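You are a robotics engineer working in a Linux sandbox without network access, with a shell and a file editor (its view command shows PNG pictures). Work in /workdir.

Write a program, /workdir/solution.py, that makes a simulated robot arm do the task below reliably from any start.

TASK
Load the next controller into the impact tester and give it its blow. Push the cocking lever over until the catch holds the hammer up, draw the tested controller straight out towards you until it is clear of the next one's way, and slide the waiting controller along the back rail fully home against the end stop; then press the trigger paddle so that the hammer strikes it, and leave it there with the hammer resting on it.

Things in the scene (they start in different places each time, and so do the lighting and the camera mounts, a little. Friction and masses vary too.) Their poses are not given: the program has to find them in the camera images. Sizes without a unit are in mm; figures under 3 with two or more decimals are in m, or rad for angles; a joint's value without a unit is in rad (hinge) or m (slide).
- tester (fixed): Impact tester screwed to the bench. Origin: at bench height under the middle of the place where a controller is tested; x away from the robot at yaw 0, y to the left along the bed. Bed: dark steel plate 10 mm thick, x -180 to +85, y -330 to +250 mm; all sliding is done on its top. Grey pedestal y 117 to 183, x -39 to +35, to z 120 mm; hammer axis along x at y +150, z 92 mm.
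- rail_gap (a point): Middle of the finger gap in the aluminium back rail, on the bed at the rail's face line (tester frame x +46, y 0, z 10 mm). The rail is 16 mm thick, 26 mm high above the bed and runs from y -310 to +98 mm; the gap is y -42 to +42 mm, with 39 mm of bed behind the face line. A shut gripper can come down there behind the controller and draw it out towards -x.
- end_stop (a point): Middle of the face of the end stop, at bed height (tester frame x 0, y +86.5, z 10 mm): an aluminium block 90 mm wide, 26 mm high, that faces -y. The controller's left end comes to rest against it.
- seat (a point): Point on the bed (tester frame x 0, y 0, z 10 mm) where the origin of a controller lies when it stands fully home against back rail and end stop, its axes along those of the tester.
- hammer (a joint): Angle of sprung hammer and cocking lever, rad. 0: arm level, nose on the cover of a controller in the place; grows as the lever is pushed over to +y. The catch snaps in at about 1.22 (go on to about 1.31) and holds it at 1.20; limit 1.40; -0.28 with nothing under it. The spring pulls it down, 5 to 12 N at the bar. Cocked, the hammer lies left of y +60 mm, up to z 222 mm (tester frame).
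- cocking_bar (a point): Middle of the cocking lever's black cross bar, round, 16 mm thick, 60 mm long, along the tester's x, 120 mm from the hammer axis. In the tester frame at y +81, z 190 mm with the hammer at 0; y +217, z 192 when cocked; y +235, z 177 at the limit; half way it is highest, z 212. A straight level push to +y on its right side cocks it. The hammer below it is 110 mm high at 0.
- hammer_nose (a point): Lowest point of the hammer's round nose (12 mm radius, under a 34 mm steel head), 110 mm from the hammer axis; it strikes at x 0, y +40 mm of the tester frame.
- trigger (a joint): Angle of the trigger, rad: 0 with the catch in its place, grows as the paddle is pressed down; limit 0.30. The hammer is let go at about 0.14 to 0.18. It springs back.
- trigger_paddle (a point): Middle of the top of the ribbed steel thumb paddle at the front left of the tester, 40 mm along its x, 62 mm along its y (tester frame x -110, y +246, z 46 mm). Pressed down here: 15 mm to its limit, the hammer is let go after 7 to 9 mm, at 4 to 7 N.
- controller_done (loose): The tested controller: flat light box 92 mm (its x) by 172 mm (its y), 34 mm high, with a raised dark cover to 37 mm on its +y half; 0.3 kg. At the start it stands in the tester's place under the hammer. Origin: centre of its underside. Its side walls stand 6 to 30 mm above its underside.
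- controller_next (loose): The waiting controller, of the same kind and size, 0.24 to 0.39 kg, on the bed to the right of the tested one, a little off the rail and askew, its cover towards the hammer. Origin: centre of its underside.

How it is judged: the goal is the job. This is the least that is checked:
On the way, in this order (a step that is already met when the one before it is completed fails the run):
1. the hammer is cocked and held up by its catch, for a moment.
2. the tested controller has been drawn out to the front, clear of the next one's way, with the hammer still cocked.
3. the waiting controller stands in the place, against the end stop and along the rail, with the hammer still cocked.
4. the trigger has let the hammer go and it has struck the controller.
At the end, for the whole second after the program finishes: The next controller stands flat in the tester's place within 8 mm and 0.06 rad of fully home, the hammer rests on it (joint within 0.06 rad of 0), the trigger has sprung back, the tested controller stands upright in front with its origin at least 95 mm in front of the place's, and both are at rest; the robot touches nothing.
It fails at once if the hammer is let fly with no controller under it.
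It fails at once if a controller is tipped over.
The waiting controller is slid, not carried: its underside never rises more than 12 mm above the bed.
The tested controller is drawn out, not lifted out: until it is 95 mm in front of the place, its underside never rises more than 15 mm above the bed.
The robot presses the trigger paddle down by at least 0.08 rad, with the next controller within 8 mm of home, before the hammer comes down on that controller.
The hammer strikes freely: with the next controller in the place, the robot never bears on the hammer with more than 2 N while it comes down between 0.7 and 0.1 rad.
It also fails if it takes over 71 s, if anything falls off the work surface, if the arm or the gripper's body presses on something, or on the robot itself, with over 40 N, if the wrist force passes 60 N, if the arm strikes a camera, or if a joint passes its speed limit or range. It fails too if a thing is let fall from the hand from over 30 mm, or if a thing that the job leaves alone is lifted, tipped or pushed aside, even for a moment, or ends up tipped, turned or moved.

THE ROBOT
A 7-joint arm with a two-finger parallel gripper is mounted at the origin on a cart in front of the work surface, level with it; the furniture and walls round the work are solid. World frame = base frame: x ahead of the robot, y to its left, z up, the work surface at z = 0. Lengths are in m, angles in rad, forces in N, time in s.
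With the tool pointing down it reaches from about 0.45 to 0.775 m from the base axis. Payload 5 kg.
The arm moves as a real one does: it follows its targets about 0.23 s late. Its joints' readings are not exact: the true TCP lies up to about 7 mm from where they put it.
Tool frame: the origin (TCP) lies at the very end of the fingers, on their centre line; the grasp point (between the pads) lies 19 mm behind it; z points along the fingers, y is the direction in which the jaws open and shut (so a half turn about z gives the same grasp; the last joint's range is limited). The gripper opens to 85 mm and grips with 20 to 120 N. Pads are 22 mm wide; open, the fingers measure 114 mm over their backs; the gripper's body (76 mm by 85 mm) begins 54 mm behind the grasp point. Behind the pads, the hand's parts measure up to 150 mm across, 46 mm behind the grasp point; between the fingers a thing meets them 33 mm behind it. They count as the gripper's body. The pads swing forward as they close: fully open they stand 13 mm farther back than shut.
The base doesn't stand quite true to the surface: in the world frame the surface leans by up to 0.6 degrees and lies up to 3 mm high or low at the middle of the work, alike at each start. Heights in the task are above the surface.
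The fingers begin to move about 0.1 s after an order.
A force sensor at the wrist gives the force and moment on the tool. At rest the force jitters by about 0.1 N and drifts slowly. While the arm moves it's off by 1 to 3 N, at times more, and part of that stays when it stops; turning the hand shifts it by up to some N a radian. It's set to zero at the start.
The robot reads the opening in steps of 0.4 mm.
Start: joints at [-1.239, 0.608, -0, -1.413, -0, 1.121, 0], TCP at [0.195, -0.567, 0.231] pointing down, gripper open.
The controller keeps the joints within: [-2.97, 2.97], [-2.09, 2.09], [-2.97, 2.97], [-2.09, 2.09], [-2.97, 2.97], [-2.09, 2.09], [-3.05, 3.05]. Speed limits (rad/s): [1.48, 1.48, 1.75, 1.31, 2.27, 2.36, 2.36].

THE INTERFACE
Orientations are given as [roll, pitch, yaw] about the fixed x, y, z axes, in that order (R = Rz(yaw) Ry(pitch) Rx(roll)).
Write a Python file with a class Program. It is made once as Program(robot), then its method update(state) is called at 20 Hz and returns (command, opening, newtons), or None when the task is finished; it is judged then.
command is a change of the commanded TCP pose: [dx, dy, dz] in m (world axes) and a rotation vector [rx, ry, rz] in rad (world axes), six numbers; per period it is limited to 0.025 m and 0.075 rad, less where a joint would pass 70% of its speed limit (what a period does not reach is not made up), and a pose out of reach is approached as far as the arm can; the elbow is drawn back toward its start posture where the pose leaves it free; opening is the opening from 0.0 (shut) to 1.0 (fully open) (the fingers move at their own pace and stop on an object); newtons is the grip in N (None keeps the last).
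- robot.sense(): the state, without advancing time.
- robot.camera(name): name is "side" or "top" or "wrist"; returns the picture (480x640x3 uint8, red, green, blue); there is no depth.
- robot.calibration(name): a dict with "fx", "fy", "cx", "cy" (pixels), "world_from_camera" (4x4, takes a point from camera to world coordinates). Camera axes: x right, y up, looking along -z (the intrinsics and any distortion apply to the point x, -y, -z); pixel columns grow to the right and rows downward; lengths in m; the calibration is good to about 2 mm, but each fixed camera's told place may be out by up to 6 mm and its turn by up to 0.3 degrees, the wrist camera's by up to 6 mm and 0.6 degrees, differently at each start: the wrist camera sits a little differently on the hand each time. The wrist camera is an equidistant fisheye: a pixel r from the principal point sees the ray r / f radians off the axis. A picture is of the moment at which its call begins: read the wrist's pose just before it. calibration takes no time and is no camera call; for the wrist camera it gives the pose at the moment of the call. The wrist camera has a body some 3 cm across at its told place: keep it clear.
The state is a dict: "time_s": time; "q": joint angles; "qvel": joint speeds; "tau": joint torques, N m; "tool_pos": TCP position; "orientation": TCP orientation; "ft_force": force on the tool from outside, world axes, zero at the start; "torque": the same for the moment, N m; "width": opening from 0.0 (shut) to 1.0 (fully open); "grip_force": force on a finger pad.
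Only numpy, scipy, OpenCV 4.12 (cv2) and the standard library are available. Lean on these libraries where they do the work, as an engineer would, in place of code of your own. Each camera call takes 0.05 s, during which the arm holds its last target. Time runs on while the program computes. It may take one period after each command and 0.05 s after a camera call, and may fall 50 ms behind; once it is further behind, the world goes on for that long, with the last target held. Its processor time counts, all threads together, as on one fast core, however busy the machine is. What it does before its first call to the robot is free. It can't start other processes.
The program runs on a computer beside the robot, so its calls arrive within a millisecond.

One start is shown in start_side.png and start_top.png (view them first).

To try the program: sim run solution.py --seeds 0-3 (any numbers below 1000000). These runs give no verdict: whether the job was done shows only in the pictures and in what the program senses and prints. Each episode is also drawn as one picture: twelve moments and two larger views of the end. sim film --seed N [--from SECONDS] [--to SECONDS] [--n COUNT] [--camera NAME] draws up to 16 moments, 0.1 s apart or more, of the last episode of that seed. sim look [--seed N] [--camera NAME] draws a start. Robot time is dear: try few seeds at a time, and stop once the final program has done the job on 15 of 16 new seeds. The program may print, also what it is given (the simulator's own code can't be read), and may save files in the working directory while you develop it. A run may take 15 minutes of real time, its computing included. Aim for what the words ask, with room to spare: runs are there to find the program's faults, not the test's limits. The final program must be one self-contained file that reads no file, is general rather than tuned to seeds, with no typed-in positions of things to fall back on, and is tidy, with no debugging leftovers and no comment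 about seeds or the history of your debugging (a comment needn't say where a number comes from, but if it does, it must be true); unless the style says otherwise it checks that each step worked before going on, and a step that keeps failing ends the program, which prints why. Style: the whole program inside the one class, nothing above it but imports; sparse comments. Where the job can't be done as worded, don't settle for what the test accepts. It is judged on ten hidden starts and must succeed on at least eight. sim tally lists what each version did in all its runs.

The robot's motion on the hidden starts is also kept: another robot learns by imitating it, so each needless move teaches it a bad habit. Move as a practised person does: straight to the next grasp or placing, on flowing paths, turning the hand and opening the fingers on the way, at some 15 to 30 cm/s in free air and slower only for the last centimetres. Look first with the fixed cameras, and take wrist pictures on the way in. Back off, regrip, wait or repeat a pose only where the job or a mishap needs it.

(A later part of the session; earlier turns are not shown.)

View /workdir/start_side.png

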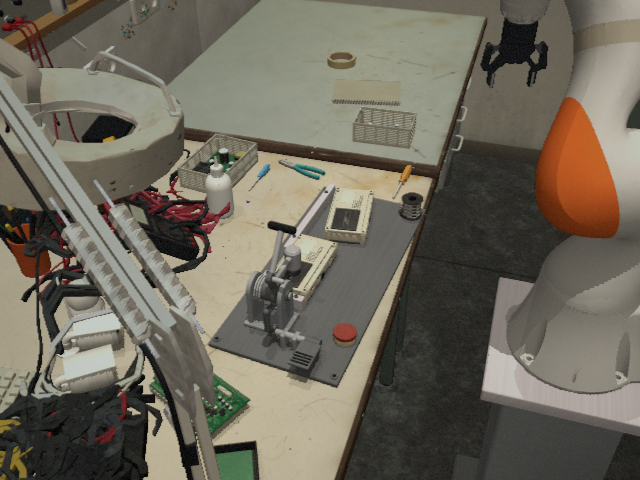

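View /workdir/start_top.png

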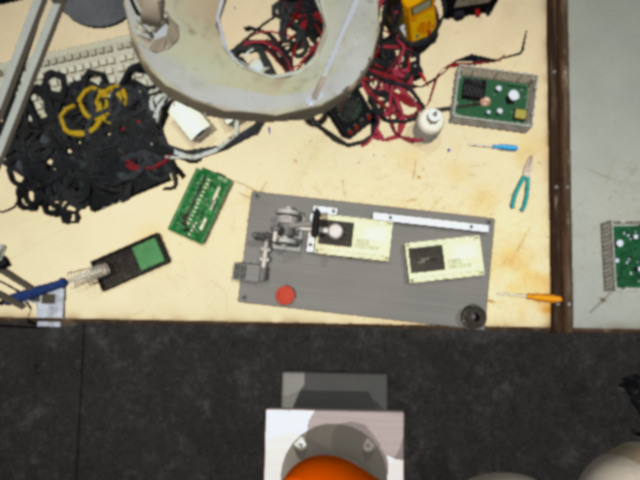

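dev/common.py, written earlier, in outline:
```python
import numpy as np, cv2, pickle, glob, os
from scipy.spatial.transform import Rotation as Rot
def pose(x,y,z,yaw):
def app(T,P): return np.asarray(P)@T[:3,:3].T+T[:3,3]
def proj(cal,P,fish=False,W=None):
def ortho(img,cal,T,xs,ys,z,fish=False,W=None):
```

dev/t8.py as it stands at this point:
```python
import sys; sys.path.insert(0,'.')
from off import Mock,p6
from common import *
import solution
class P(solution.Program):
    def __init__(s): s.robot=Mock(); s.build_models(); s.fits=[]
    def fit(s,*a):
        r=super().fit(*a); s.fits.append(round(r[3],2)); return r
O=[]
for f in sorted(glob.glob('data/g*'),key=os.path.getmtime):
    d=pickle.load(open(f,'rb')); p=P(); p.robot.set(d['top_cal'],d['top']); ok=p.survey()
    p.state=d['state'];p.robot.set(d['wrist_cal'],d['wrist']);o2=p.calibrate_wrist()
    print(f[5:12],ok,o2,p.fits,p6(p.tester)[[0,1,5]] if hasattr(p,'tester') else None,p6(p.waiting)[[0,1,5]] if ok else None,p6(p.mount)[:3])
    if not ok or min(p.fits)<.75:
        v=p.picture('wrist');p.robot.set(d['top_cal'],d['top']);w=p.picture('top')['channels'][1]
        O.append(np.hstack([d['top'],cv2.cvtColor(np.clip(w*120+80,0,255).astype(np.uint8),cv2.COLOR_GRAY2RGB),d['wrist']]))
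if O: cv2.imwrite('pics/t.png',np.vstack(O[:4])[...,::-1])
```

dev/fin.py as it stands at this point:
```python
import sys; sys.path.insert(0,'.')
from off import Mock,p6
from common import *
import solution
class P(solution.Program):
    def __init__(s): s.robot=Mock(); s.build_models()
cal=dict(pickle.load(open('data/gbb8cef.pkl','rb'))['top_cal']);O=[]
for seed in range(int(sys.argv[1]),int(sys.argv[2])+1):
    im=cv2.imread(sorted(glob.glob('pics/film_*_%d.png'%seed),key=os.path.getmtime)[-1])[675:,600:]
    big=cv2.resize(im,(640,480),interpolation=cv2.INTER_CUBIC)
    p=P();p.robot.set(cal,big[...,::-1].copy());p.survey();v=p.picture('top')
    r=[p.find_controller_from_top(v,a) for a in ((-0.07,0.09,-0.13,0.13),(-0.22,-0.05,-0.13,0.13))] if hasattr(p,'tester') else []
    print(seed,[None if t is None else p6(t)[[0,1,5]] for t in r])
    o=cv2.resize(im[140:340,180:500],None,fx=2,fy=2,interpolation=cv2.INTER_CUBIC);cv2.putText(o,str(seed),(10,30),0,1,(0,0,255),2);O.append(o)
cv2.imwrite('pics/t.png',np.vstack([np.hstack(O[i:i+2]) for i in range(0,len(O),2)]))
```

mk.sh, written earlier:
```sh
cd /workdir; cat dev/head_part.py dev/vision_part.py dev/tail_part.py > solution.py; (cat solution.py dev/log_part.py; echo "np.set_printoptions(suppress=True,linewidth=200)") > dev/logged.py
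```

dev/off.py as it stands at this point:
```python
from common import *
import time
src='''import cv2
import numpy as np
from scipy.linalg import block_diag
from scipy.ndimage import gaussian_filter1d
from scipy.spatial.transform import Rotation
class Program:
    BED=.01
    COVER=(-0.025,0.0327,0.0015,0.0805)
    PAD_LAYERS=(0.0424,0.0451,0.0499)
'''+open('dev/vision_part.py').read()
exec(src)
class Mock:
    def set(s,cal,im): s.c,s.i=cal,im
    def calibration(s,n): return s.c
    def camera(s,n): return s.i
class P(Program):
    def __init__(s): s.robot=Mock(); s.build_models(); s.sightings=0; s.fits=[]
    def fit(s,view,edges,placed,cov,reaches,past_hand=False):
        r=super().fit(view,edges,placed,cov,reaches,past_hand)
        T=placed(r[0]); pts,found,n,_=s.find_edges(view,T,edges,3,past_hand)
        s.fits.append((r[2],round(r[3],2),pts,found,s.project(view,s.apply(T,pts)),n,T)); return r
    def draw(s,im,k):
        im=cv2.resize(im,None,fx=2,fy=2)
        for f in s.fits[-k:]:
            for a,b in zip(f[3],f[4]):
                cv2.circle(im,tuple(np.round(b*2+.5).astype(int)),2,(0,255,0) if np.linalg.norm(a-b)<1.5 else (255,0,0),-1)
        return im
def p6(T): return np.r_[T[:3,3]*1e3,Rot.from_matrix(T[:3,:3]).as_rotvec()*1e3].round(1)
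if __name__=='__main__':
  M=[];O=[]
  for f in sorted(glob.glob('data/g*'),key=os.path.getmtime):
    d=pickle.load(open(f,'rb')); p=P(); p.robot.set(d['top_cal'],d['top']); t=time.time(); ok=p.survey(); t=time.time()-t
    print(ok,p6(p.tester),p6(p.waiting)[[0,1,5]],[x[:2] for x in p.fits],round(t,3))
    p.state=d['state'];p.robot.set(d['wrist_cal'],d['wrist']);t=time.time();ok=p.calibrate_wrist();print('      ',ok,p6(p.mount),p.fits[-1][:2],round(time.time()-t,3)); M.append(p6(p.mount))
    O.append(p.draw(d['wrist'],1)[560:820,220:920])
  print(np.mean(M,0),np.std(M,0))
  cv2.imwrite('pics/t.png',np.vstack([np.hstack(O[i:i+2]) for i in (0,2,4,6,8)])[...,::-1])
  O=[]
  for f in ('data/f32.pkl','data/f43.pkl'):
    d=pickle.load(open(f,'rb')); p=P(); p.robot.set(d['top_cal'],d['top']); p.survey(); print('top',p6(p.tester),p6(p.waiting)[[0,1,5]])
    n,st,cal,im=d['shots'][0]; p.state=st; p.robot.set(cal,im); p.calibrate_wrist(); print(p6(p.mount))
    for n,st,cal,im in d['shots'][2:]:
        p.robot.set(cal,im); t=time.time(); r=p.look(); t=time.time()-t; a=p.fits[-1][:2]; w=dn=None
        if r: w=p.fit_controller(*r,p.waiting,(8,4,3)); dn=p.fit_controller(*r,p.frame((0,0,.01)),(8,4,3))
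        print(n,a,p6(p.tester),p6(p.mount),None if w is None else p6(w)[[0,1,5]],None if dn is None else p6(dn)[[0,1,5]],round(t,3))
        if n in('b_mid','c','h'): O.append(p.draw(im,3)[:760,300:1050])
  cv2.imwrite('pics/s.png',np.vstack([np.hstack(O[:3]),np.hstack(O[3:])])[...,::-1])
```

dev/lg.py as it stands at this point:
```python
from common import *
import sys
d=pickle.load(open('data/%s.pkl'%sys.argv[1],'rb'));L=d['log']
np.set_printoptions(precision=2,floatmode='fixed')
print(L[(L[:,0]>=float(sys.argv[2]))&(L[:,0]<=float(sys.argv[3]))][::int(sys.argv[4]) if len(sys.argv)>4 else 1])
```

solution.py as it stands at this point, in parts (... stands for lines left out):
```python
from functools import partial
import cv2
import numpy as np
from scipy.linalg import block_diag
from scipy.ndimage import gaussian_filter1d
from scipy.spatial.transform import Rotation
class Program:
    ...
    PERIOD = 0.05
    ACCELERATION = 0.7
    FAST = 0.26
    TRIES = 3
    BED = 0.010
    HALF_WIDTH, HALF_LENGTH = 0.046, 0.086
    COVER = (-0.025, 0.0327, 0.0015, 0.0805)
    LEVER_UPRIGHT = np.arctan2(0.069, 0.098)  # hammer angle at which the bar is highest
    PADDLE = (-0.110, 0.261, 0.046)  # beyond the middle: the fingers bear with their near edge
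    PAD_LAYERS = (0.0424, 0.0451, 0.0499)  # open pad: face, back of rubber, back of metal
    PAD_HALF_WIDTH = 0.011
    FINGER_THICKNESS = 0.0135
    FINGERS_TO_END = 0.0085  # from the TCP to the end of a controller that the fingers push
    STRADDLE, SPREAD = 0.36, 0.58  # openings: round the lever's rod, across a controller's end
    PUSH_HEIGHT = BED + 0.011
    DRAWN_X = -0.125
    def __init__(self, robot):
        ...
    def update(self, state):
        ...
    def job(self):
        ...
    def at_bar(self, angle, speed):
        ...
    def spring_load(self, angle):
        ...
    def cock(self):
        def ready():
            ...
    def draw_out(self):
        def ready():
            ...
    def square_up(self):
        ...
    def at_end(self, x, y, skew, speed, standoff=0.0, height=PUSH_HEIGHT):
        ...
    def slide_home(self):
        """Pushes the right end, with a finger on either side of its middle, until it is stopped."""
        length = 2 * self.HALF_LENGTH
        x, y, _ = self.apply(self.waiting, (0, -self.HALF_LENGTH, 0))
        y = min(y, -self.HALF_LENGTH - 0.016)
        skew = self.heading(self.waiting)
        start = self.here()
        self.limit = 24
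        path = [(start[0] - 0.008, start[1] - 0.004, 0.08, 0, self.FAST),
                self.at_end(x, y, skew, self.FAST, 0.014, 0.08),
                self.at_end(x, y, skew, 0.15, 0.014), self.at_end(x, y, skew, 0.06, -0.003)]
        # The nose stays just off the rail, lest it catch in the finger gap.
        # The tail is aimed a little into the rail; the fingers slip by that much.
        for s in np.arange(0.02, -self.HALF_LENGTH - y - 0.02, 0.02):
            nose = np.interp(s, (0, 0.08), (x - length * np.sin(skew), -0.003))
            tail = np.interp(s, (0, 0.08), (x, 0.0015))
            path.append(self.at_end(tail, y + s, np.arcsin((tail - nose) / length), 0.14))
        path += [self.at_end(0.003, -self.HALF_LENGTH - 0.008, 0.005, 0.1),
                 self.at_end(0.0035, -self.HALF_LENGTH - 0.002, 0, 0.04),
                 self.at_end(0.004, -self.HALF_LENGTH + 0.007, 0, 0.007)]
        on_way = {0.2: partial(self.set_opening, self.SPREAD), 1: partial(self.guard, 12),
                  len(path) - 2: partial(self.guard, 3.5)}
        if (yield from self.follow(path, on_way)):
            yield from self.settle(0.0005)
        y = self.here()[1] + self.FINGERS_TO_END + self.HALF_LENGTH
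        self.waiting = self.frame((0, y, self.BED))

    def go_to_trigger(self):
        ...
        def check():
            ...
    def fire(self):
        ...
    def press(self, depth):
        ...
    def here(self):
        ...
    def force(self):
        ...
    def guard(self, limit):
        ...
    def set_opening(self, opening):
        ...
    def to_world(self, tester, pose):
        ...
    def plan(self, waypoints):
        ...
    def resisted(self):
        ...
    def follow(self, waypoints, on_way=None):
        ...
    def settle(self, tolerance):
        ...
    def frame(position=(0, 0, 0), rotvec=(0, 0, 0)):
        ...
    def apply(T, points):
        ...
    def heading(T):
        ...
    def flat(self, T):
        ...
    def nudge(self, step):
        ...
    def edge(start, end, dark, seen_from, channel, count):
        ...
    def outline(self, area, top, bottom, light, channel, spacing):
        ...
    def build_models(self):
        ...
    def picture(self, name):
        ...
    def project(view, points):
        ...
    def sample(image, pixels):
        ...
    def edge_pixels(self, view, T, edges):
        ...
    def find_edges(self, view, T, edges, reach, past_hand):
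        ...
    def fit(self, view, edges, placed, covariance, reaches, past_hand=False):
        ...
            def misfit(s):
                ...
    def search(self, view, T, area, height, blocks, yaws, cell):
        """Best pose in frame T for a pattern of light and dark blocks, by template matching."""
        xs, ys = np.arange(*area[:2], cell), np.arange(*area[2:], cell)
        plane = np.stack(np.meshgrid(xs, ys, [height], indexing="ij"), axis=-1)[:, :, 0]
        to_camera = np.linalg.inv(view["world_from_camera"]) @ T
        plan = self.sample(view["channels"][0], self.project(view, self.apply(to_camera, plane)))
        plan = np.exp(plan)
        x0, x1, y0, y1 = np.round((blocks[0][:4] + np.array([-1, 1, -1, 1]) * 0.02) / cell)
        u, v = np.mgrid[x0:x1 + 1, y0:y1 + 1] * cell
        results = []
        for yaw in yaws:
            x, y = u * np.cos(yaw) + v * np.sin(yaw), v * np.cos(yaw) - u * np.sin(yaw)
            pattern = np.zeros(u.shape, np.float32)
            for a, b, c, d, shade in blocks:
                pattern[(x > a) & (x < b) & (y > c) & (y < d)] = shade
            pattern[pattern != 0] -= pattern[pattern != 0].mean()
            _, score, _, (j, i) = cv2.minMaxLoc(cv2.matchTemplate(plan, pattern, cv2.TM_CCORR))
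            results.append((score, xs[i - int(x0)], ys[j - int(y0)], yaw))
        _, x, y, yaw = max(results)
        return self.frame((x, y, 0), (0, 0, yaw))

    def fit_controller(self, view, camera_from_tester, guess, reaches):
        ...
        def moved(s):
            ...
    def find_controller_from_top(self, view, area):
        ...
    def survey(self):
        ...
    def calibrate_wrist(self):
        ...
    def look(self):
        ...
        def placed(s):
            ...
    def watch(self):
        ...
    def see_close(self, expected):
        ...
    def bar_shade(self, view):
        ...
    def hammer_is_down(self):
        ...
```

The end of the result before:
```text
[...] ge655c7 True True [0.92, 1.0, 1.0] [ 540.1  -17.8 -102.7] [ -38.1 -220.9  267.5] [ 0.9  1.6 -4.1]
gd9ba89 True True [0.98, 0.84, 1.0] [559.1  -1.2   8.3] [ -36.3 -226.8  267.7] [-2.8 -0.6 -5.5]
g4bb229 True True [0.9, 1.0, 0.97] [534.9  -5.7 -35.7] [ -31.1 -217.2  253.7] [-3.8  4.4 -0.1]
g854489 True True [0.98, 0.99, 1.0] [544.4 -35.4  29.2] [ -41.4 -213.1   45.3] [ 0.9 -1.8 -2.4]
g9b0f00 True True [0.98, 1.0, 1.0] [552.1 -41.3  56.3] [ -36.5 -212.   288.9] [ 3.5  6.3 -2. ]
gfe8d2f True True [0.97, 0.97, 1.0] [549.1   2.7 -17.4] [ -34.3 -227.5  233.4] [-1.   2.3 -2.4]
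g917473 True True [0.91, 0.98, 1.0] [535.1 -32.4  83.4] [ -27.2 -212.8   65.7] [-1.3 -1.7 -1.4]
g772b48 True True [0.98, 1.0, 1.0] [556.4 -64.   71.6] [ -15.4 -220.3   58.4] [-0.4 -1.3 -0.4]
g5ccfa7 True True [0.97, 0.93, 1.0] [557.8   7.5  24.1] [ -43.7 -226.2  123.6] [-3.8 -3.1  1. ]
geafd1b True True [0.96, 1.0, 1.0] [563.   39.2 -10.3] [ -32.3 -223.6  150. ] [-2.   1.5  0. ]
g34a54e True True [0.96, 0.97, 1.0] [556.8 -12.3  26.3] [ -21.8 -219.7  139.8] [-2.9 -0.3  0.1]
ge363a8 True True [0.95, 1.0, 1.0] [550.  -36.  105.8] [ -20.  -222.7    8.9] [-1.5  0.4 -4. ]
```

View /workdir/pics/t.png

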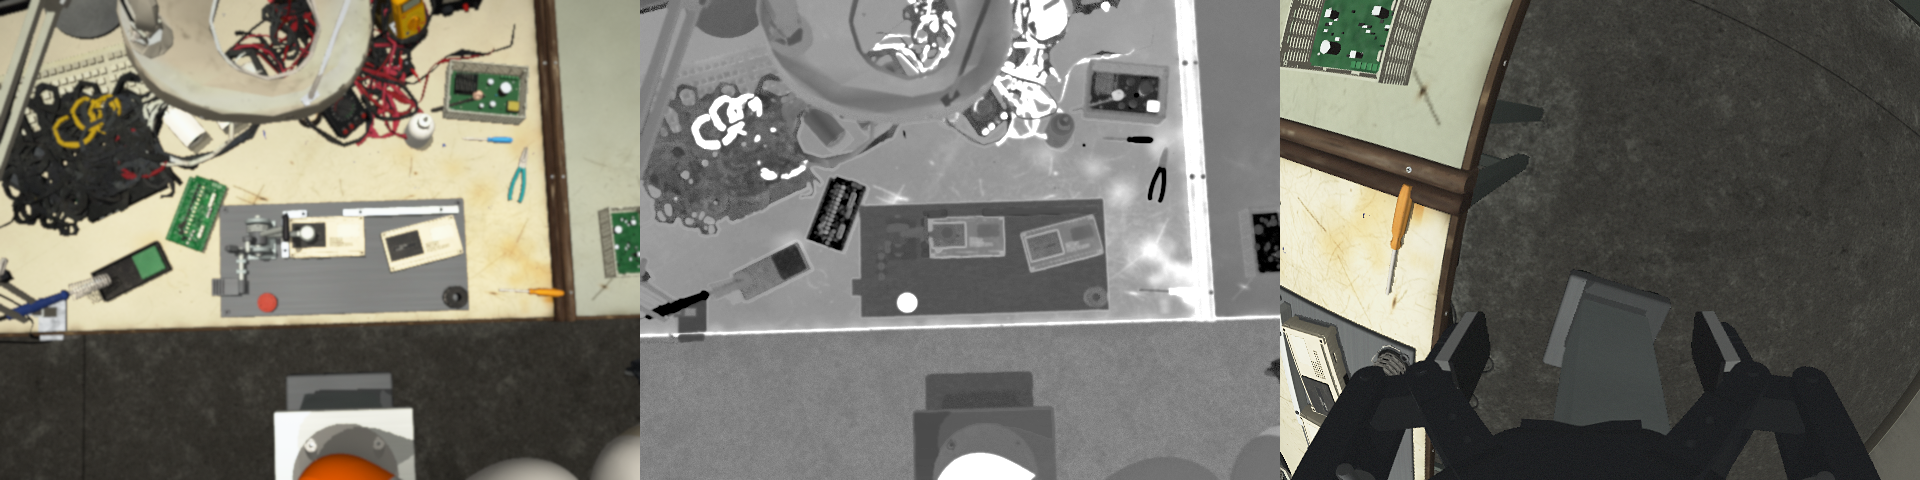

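```bash
cd /workdir; cat > dev/t9.py <<'E'
from common import *
import time
G=[pickle.load(open(f,'rb')) for f in sorted(glob.glob('data/g*'),key=os.path.getmtime)]
blocks = [(-0.160, 0.105, -0.350, 0.270, 1), (-0.180, 0.085, -0.330, 0.250, -1),(-0.070, 0.062, -0.330, 0.100, 0), (-0.046, 0.046, -0.086, 0.0, 1),(0.046, 0.062, -0.310, -0.042, 1)]
b2=[(-0.160, 0.105, -0.350, 0.270, 1), (-0.160, 0.085, -0.330, 0.250, -1),(-0.100, 0.046, -0.330, -0.11, 0), (-0.046, 0.046, -0.086, 0.086, 1),(-0.025,.033,0,.08,-1),(0.046, 0.062, -0.310, -0.042, 1)]
cell=.005;xs=np.arange(.15,1,cell);ys=np.arange(-.7,.7,cell)
for name,B,m,hp in (('raw',blocks,cv2.TM_CCORR,0),('norm',blocks,cv2.TM_CCOEFF_NORMED,0),('norm2',b2,cv2.TM_CCOEFF_NORMED,0),('hp',blocks,cv2.TM_CCOEFF_NORMED,5),('hp2',b2,cv2.TM_CCOEFF_NORMED,5),('hp2raw',b2,cv2.TM_CCORR,5)):
    R=[];t=time.time()
    for d in G:
        plan=ortho(d['top'][...,1].copy(),d['top_cal'],np.eye(4),xs,ys,.02).astype(np.float32)
        if hp: plan-=cv2.GaussianBlur(plan,(0,0),hp)
        x0,x1,y0,y1=np.round((B[0][:4]+np.array([-1,1,-1,1])*.02)/cell);u,v=np.mgrid[x0:x1+1,y0:y1+1]*cell;S=[]
        for yaw in np.arange(-.36,.37,.03):
            x,y=u*np.cos(yaw)+v*np.sin(yaw),v*np.cos(yaw)-u*np.sin(yaw);p=np.zeros(u.shape,np.float32)
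            for a,b,c,e,s in B: p[(x>a)&(x<b)&(y>c)&(y<e)]=s
            p[p!=0]-=p[p!=0].mean();S.append(cv2.matchTemplate(plan,p,m))
        S=np.max(S,0);X,Y=np.meshgrid(xs[-int(x0):][:S.shape[0]],ys[-int(y0):][:S.shape[1]],indexing='ij')
        near=(abs(X-.55)<.03)&(abs(Y+.01)<.08);i=np.argmax(np.where(near,S,-1e9));far=np.hypot(X-X.flat[i],Y-Y.flat[i])>.04
        R.append(S.flat[i]/S[far].max())
    print(name,np.round(np.sort(R)[:5],2),np.median(R).round(2),round((time.time()-t)/len(G),3))
E
python3 dev/t9.py
```

```text
raw [0.96 1.07 1.08 1.12 1.15] 1.27 0.029
norm [1.28 1.28 1.29 1.29 1.3 ] 1.36 0.032
norm2 [1.34 1.34 1.35 1.35 1.35] 1.42 0.035
hp [1.51 1.59 1.61 1.62 1.64] 1.73 0.034
hp2 [1.52 1.6  1.64 1.67 1.67] 1.74 0.034
hp2raw [1.53 1.57 1.57 1.62 1.63] 1.72 0.031
```

```bash
cd /workdir; python3 - <<'E'
p='dev/vision_part.py';s=open(p).read()
s=s.replace("        plan = np.exp(plan)\n","        plan = np.exp(plan)\n        plan -= cv2.GaussianBlur(plan, (0, 0), 0.025 / cell)\n")
s=s.replace("            _, score, _, (j, i) = cv2.minMaxLoc(cv2.matchTemplate(plan, pattern, cv2.TM_CCORR))\n","            scores = cv2.matchTemplate(plan, pattern, cv2.TM_CCOEFF_NORMED)\n            _, score, _, (j, i) = cv2.minMaxLoc(scores)\n")
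open(p,'w').write(s)
E
sh dev/mk.sh; python3 dev/t8.py | cut -c1-100 | awk '{print}' | tee /tmp/s | grep -c "True True"; sed -n '1p;11p;20p;21p' /tmp/s; grep -q False /tmp/s || { sim run solution.py --seeds 300-307 | grep -v drawn;  python3 dev/fin.py 300 307; }
```

View /workdir/pics/t.png

```text
31
g4d7e8f True True [0.96, 0.96, 1.0] [543.6  32.8  93.4] [ -27.9 -227.9  153.2] [ 3.6  3.2 -2.1]
g93e3f3 True True [0.96, 0.92, 1.0] [557.   40.4  -1.6] [ -26.1 -224.7  217. ] [-5.7 -0.2 -2.7]
ge655c7 True True [0.92, 1.0, 1.0] [ 540.1  -17.8 -102.7] [ -39.6 -221.3  281.8] [ 0.9  1.6 -4.1]
gd9ba89 True True [0.98, 0.84, 1.0] [559.1  -1.2   8.3] [ -36.3 -226.8  267.7] [-2.8 -0.6 -5.5]
seed 300: ran (22.6 s)
  peaks (forces smoothed over 0.04 s; joint_speed as a share of its limit): {'wrist_N': 12.41, 'joint_speed': 0.48}
seed 301: ran (22.6 s)
  peaks (forces smoothed over 0.04 s; joint_speed as a share of its limit): {'wrist_N': 12.48, 'joint_speed': 0.59}
seed 302: ran (22.65 s)
  peaks (forces smoothed over 0.04 s; joint_speed as a share of its limit): {'wrist_N': 12.5, 'joint_speed': 0.63}
seed 303: ran (22.55 s)
  peaks (forces smoothed over 0.04 s; joint_speed as a share of its limit): {'wrist_N': 12.5, 'joint_speed': 0.49}
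seed 304: ran (22.65 s)
  peaks (forces smoothed over 0.04 s; joint_speed as a share of its limit): {'wrist_N': 12.43, 'joint_speed': 0.52}
seed 305: ran (22.65 s)
  peaks (forces smoothed over 0.04 s; joint_speed as a share of its limit): {'wrist_N': 12.45, 'joint_speed': 0.49}
seed 306: ran (22.85 s)
  peaks (forces smoothed over 0.04 s; joint_speed as a share of its limit): {'wrist_N': 12.56, 'joint_speed': 0.57}
seed 307: ran (23.0 s)
  peaks (forces smoothed over 0.04 s; joint_speed as a share of its limit): {'wrist_N': 12.45, 'joint_speed': 0.56}
8 run
300 []
301 []
302 []
303 [array([  5.7, -17.4,  11. ]), array([-118. ,  -23.1,  -86. ])]
304 []
305 [array([  7.5, -15.4,  10.2]), array([-121.9,  -23.1, -214.6])]
306 []
307 []
```

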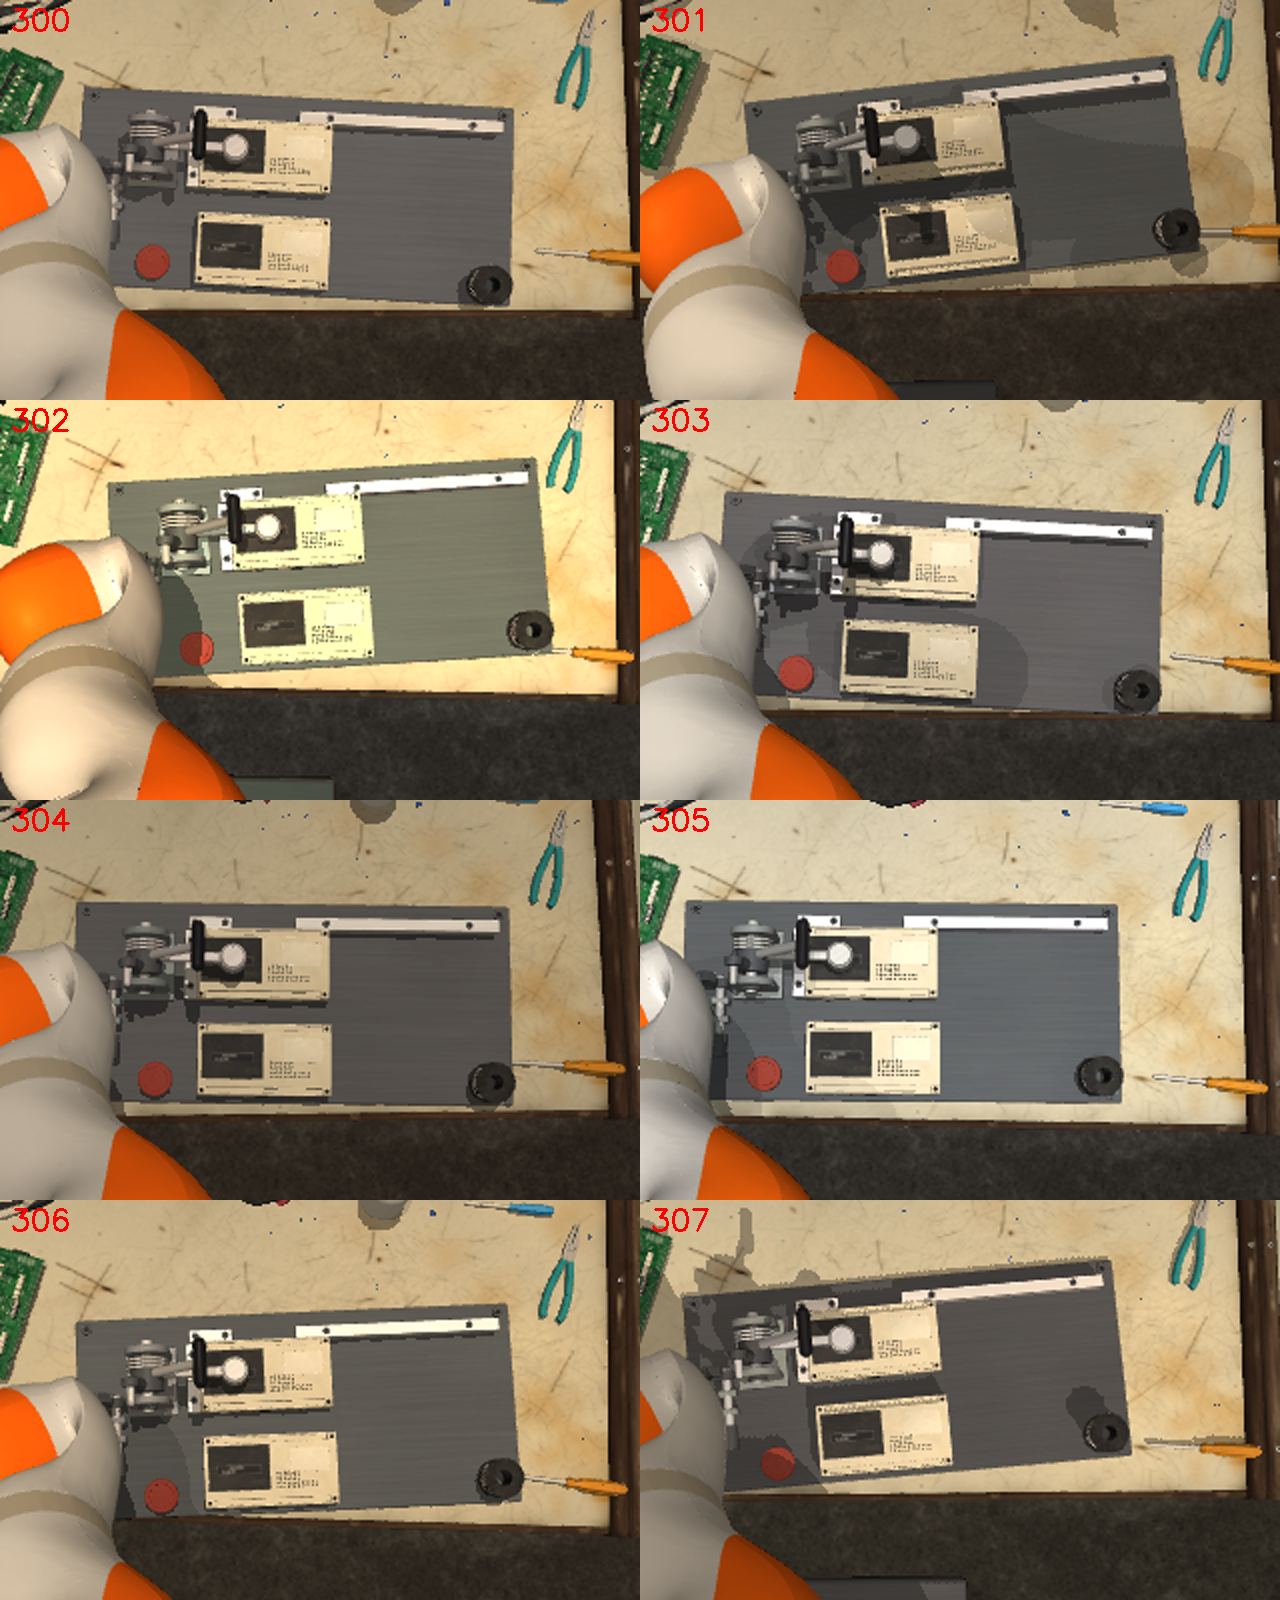

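```bash
cd /workdir; sed -i "s/;O=\[\]$/;O=[];cal.update(fx=579.4,fy=579.4,cx=319.5,cy=239.5)/" dev/fin.py; python3 dev/fin.py 300 307; cat > dev/t10.py <<'E'
from common import *
lim=np.array([1.48,1.48,1.31,2.36])
for r in 'r0529 r4790 r7189 r4156'.split():
  L=pickle.load(open('data/%s.pkl'%r,'rb'))['log'];L=L[L[:,0]>3];w=(0,)
  for x in (.53,.57):
   for y in(-.075,.04):
    for a in(-.11,.11):
      P=app(pose(x,y,0,a),L[:,4:7]/1e3);R=np.hypot(P[:,0],P[:,1]);h=P[:,2]+.30-.36;D=np.hypot(R,h)
      q4=np.arccos((D**2-.42**2-.4**2)/(2*.42*.4));q2=np.arctan2(R,h)-np.arctan2(.4*np.sin(q4),.42+.4*np.cos(q4))
      q=np.c_[np.arctan2(P[:,1],P[:,0]),q2,q4,q2+q4];v=abs(np.diff(q,axis=0))/.05/lim;i=np.unravel_index(v.argmax(),v.shape)
      w=max(w,(round(v.max(),2),x,y,a,int(i[1]),L[i[0],4:7].round().tolist()));m=max(q4.max(),globals().get('m',0))
  print(r,w,'max elbow',round(m,3))
E
python3 dev/t10.py
```

```text
300 [array([ 0.7, -0.6,  2.8]), array([-122.9,   -3.6,   -3.7])]
301 [array([-0.2,  1.4,  2.3]), array([-123. ,   -1.5,   -0.3])]
302 [array([ 0.3, -1.5,  4.4]), array([-122.3,   -5.7,    3.3])]
303 [array([-0.4,  2.8, -1.4]), array([-125. ,   -0.9,   -1.6])]
304 [array([ 0.7, -0.7,  0.2]), array([-123.3,   -4. ,   -0.7])]
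305 [array([ 0.5, -1. ,  1.1]), array([-123.2,   -4.7,    1.8])]
306 [array([ 0.4, -0.7,  0.3]), array([-123.4,   -3.2,   -4.1])]
307 [array([-0.4, -1.7,  4.4]), array([-124. ,   -6.5,    3. ])]
r0529 (np.float64(0.77), 0.57, -0.075, 0.11, 2, [-44.0, -269.0, 80.0]) max elbow 2.087
r4790 (np.float64(0.73), 0.57, -0.075, 0.11, 2, [-34.0, -262.0, 80.0]) max elbow 2.087
r7189 (np.float64(0.73), 0.57, -0.075, 0.11, 2, [-29.0, -265.0, 80.0]) max elbow 2.087
r4156 (np.float64(0.72), 0.57, -0.075, 0.11, 2, [-29.0, -261.0, 80.0]) max elbow 2.087
```

```bash
cd /workdir; sed -i 's/self.at_end(x, y, skew, self.FAST, 0.014, 0.08),/self.at_end(x, y, skew, 0.2, 0.014, 0.08),/' dev/head_part.py; sh dev/mk.sh; sed -i 's|;i=np.unravel_index|;v[(L[1:,5]<-150)\&(L[1:,6]>45)\&(L[1:,4]>-72)\&(L[1:,0]>12.5)]*=.2/.26;i=np.unravel_index|' dev/t10.py; python3 dev/t10.py; sim run solution.py --seeds 400-407 | grep -v drawn;  python3 dev/fin.py 400 407
```

View /workdir/pics/t.png

```text
r0529 (np.float64(0.59), 0.57, -0.075, 0.11, 2, [-44.0, -269.0, 80.0]) max elbow 2.087
r4790 (np.float64(0.57), 0.57, -0.075, 0.11, 2, [-40.0, -70.0, 97.0]) max elbow 2.087
r7189 (np.float64(0.57), 0.57, -0.075, 0.11, 2, [-40.0, -70.0, 97.0]) max elbow 2.087
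r4156 (np.float64(0.57), 0.57, -0.075, 0.11, 2, [-40.0, -70.0, 97.0]) max elbow 2.087
seed 400: ran (22.4 s)
  peaks (forces smoothed over 0.04 s; joint_speed as a share of its limit): {'wrist_N': 12.4, 'joint_speed': 0.42}
seed 401: ran (22.85 s)
  peaks (forces smoothed over 0.04 s; joint_speed as a share of its limit): {'wrist_N': 12.2, 'joint_speed': 0.49}
seed 402: ran (22.95 s)
  peaks (forces smoothed over 0.04 s; joint_speed as a share of its limit): {'wrist_N': 12.36, 'joint_speed': 0.38}
seed 403: ran (22.85 s)
  peaks (forces smoothed over 0.04 s; joint_speed as a share of its limit): {'wrist_N': 12.53, 'joint_speed': 0.44}
seed 404: ran (23.1 s)
  peaks (forces smoothed over 0.04 s; joint_speed as a share of its limit): {'wrist_N': 12.18, 'joint_speed': 0.45}
seed 405: ran (22.95 s)
  peaks (forces smoothed over 0.04 s; joint_speed as a share of its limit): {'wrist_N': 12.21, 'joint_speed': 0.52}
seed 406: ran (22.45 s)
  peaks (forces smoothed over 0.04 s; joint_speed as a share of its limit): {'wrist_N': 12.48, 'joint_speed': 0.47}
seed 407: ran (22.85 s)
  peaks (forces smoothed over 0.04 s; joint_speed as a share of its limit): {'wrist_N': 12.36, 'joint_speed': 0.45}
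8 run
400 [array([ 0.2, -0.1,  4.3]), array([-123.1,   -4.6,   -1.6])]
401 [array([-0.2,  1.9,  2.2]), array([-125.3,   -1.1,    2.3])]
402 [array([ 0.2, -3.8,  8. ]), array([-122.9,   -9.4,    3.1])]
403 [array([ 0.9, -2.7,  1.8]), array([-121.5,   -7. ,    2. ])]
404 [array([-0. ,  2. ,  6.4]), array([-123.6,   -1.9,   -2.3])]
405 [array([1. , 1.5, 0.1]), array([-123.2,   -2.1,    7.6])]
406 [array([-0.2, -2.7, 11. ]), array([-122.5,   -7.8,   16.9])]
407 [array([ 0.1,  4.5, -4.4]), array([-125.3,    1.6,   -1.1])]
```

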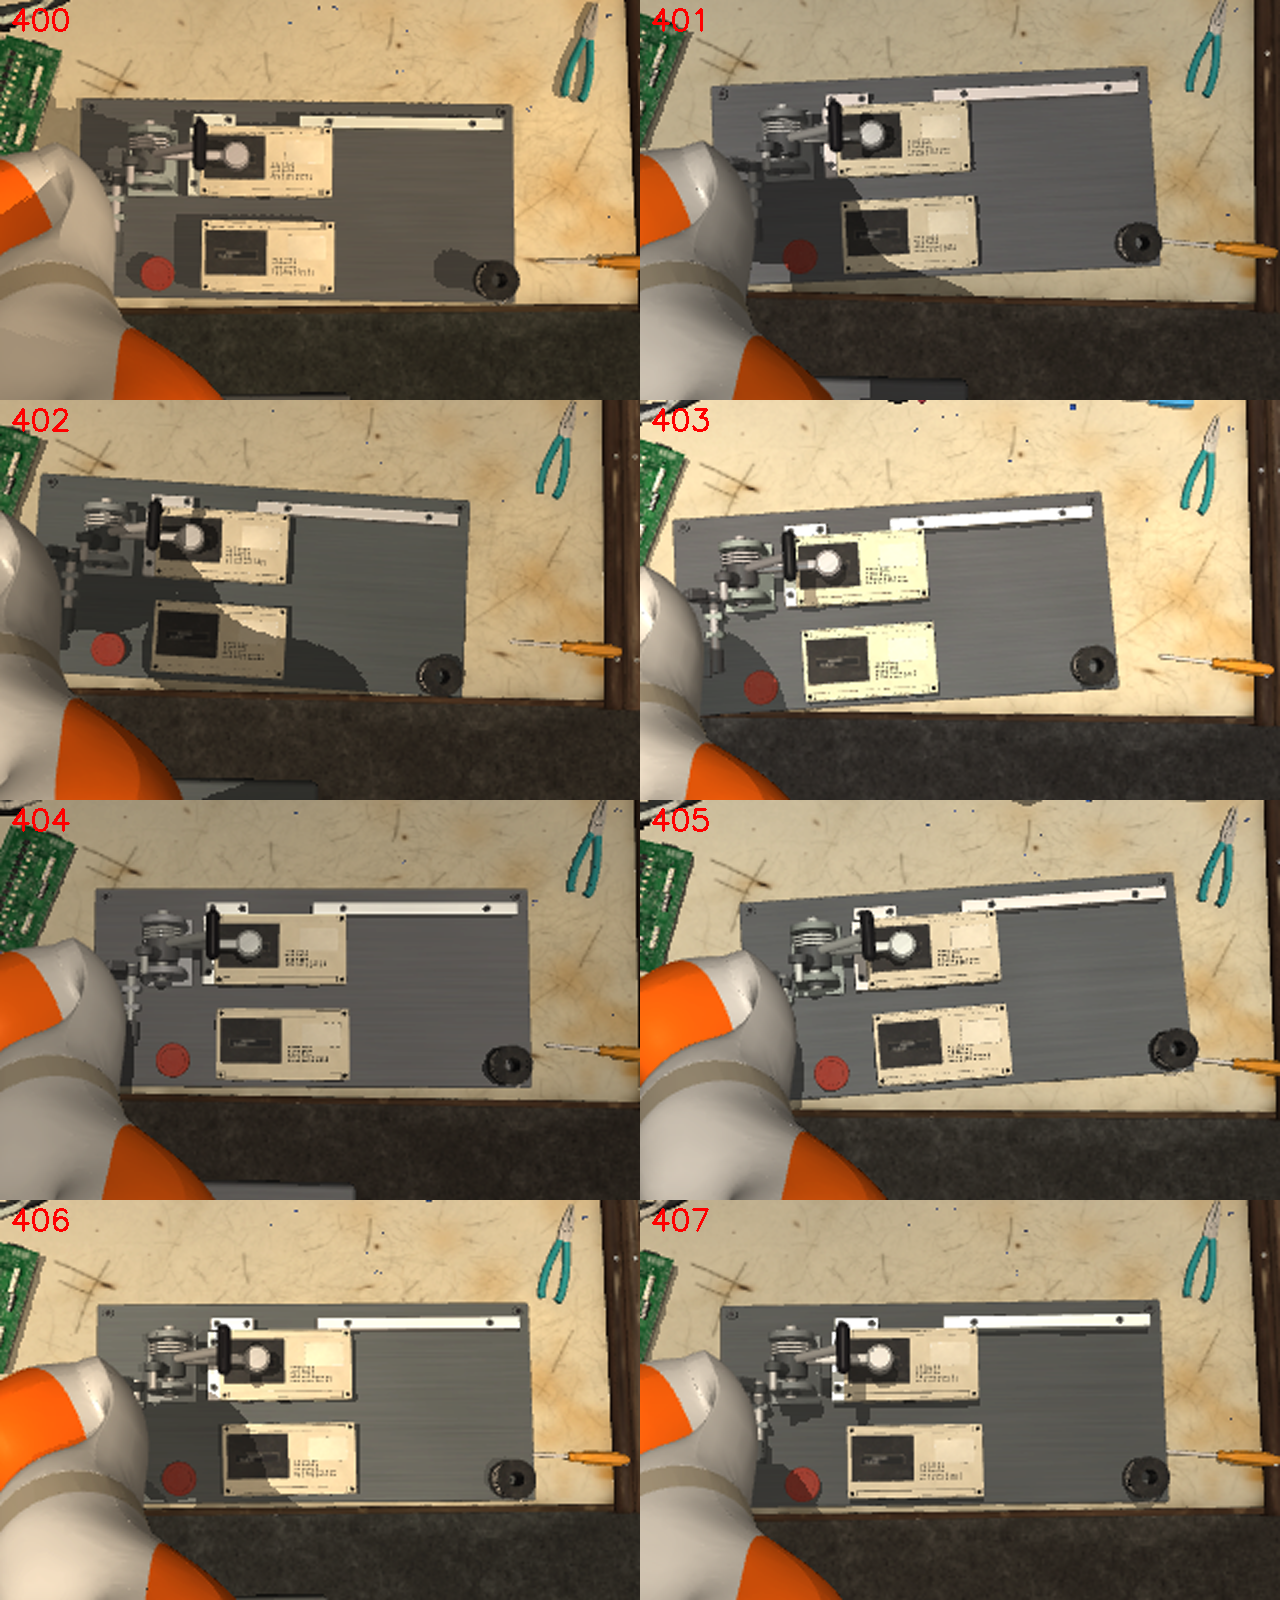

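```bash
cd /workdir; sim run solution.py --seeds 408-415 | grep -v drawn;  python3 dev/fin.py 408 415; sim tally | tail -8; sed -n '352,$p' solution.py | grep -nE '#|"""'; grep -nE "pickle|open\(|seed" solution.py
```

View /workdir/pics/t.png

```text
seed 408: ran (22.45 s)
  peaks (forces smoothed over 0.04 s; joint_speed as a share of its limit): {'wrist_N': 12.34, 'joint_speed': 0.41}
seed 409: ran (22.45 s)
  peaks (forces smoothed over 0.04 s; joint_speed as a share of its limit): {'wrist_N': 12.49, 'joint_speed': 0.47}
seed 410: ran (22.85 s)
  peaks (forces smoothed over 0.04 s; joint_speed as a share of its limit): {'wrist_N': 12.35, 'joint_speed': 0.39}
seed 411: ran (22.8 s)
  peaks (forces smoothed over 0.04 s; joint_speed as a share of its limit): {'wrist_N': 12.01, 'joint_speed': 0.42}
seed 412: ran (22.65 s)
  peaks (forces smoothed over 0.04 s; joint_speed as a share of its limit): {'wrist_N': 12.34, 'joint_speed': 0.4}
seed 413: ran (22.85 s)
  peaks (forces smoothed over 0.04 s; joint_speed as a share of its limit): {'wrist_N': 11.97, 'joint_speed': 0.4}
seed 414: ran (22.45 s)
  peaks (forces smoothed over 0.04 s; joint_speed as a share of its limit): {'wrist_N': 12.4, 'joint_speed': 0.45}
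seed 415: ran (22.7 s)
  peaks (forces smoothed over 0.04 s; joint_speed as a share of its limit): {'wrist_N': 12.31, 'joint_speed': 0.41}
8 run
408 [array([0.6, 1.3, 0.2]), array([-123.6,   -1.5,   -4.8])]
409 [array([-0.3,  5.4, -3.3]), array([-125.4,    1.6,   -0.6])]
410 [array([ 0.5, -1.7,  6.7]), array([-122.7,   -5. ,    5.4])]
411 [array([ 0.7, -2.5, -0.8]), array([-122. ,   -6. ,   -1.1])]
412 [array([-0.4,  2.8,  1. ]), array([-125.2,    1.4,   -3.1])]
413 [array([-0.5,  5.9, -5.7]), array([-125.2,    5. ,   -7.9])]
414 [array([1. , 0.3, 7.4]), array([-123.7,   -2. ,   -6. ])]
415 [array([-0.3,  2.4, -3.2]), array([-126. ,    0.5,   -1.7])]
version 6, dev/logged.py: 1 runs, on seeds 1; peak wrist force 17 N, highest fall 0 mm, largest shift of a thing to be left alone 0 mm
version 7, dev/logged.py: 3 runs, on seeds 6-8; peak wrist force 14 N, highest fall 0 mm, largest shift of a thing to be left alone 40 mm
version 8, dev/logged.py: 2 runs, on seeds 6,9; peak wrist force 12 N, highest fall 0 mm, largest shift of a thing to be left alone 0 mm
version 9, dev/halt.py: 2 runs, on seeds 3-4; peak wrist force 10 N, highest fall 0 mm, largest shift of a thing to be left alone 0 mm
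version 10, dev/logged.py: 4 runs, on seeds 10-13; peak wrist force 12 N, highest fall 0 mm, largest shift of a thing to be left alone 0 mm
version 11, solution.py: 8 runs, on seeds 100-107; peak wrist force 12 N, highest fall 0 mm, largest shift of a thing to be left alone 0 mm
version 12, solution.py: 8 runs, on seeds 300-307; peak wrist force 13 N, highest fall 0 mm, largest shift of a thing to be left alone 0 mm
version 13, solution.py as it stands: 16 runs, on seeds 400-415; peak wrist force 12 N, highest fall 0 mm, largest shift of a thing to be left alone 0 mm
25:        """Samples of a straight edge: point, tangent, darker side, side it shows from, channel."""
32:        """Silhouette of a block: top edges of the hidden walls, bottom edges of the shown ones."""
67:    # ------------------------------------------------------------------ vision
70:        """Log brightness, log red/blue (which shadows leave alone) and the calibration."""
78:        """Pixels of points given in camera coordinates."""
91:        """Pixel, image tangent and image normal (towards the dark side) of each edge sample."""
99:        """Looks across each visible model edge; gives the points, their matches and the normals."""
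114:        # An edge whose warmer side is the darker one is the bench's brown trim.
125:        """Robust fit of the step for which placed(step) lays the edges on the picture.
127:        Returns the step, its covariance, and the number and share of samples that agree."""
150:        """Best pose in frame T for a pattern of light and dark blocks, by template matching."""
173:        """Pose of a controller in the tester's frame, or None if the picture does not show it."""
191:        """Finds the tester and the waiting controller in the top camera."""
210:        """Finds where the wrist camera really sits, from the open pads in its picture."""
230:        """Refines the tester's pose and the camera's mount with a wrist picture."""
238:        # The arm's own error changes from place to place, so older pictures count for less.
251:        """Takes a wrist picture of the tester and the waiting controller."""
258:        """Pose of the controller at the fingers; from so low, too little of the tester shows."""
264:        """Log brightness, from the top, of where the black bar is with the hammer down."""
```

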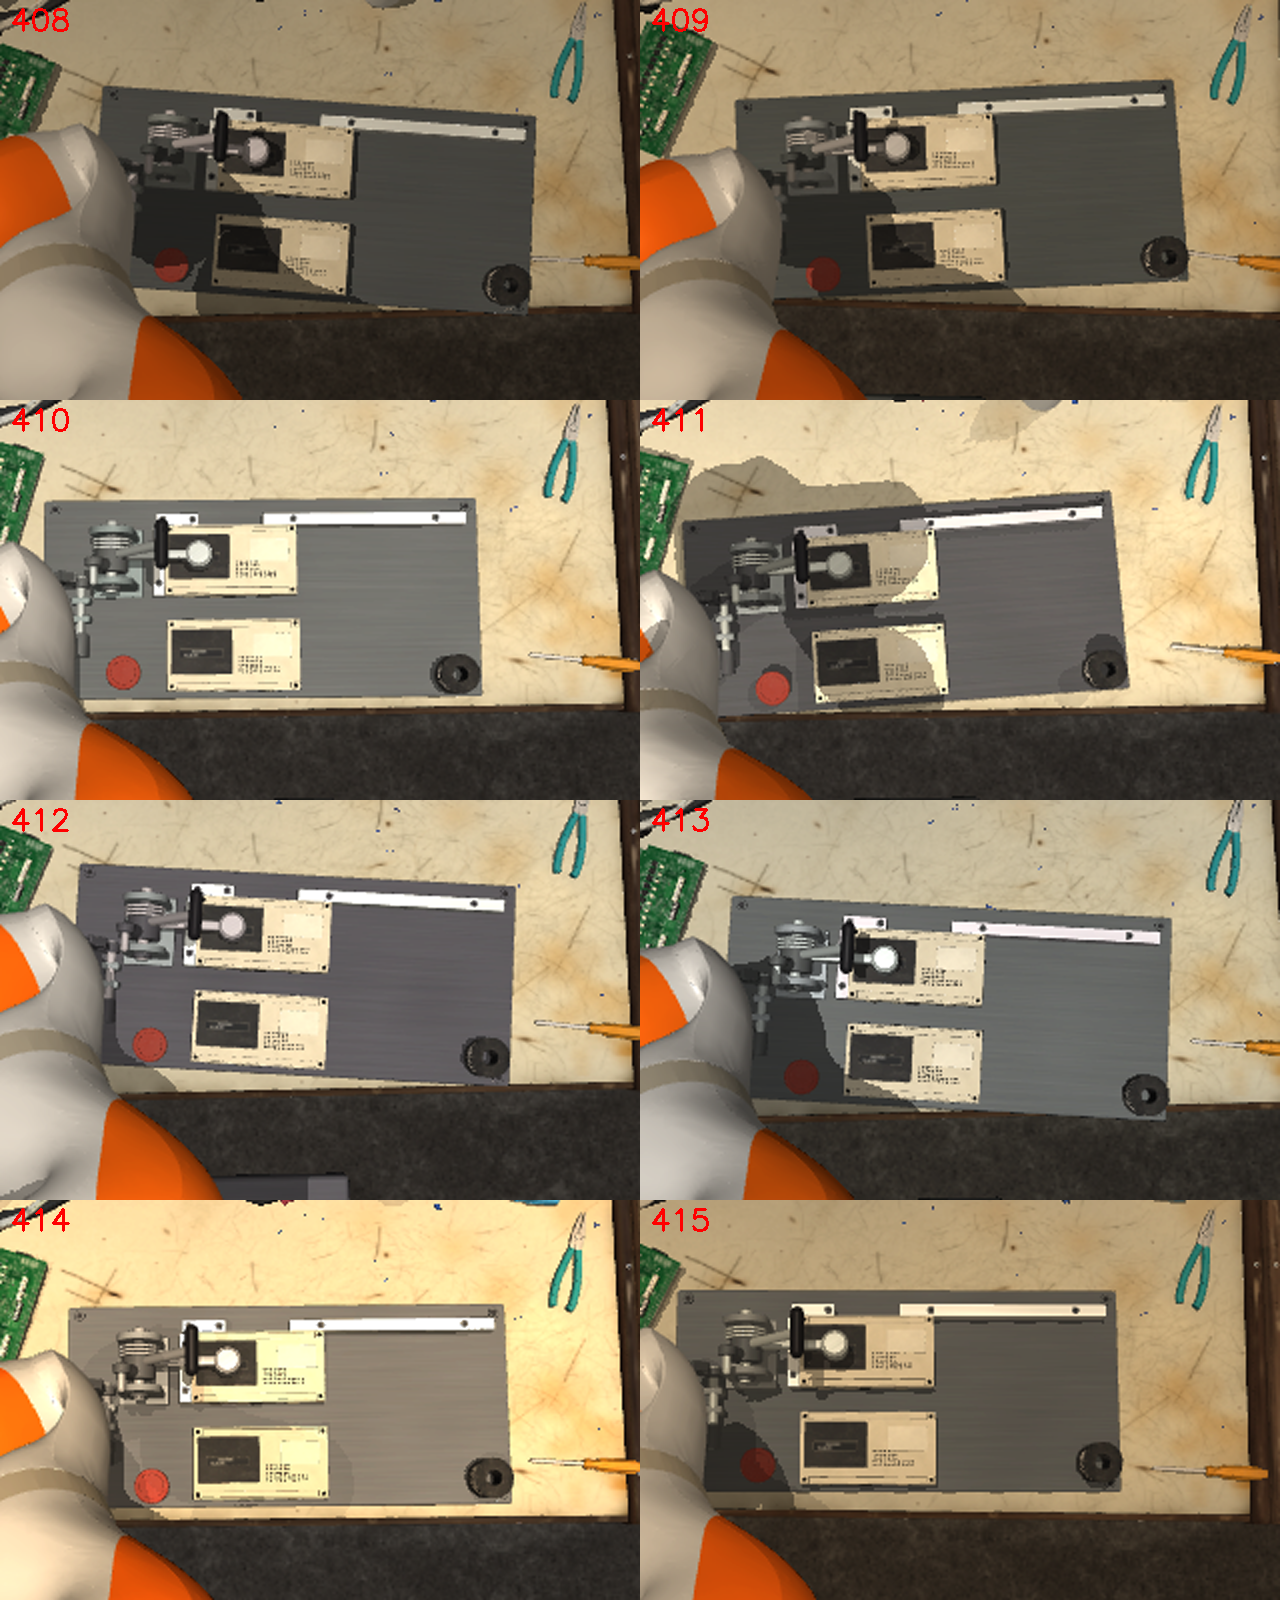

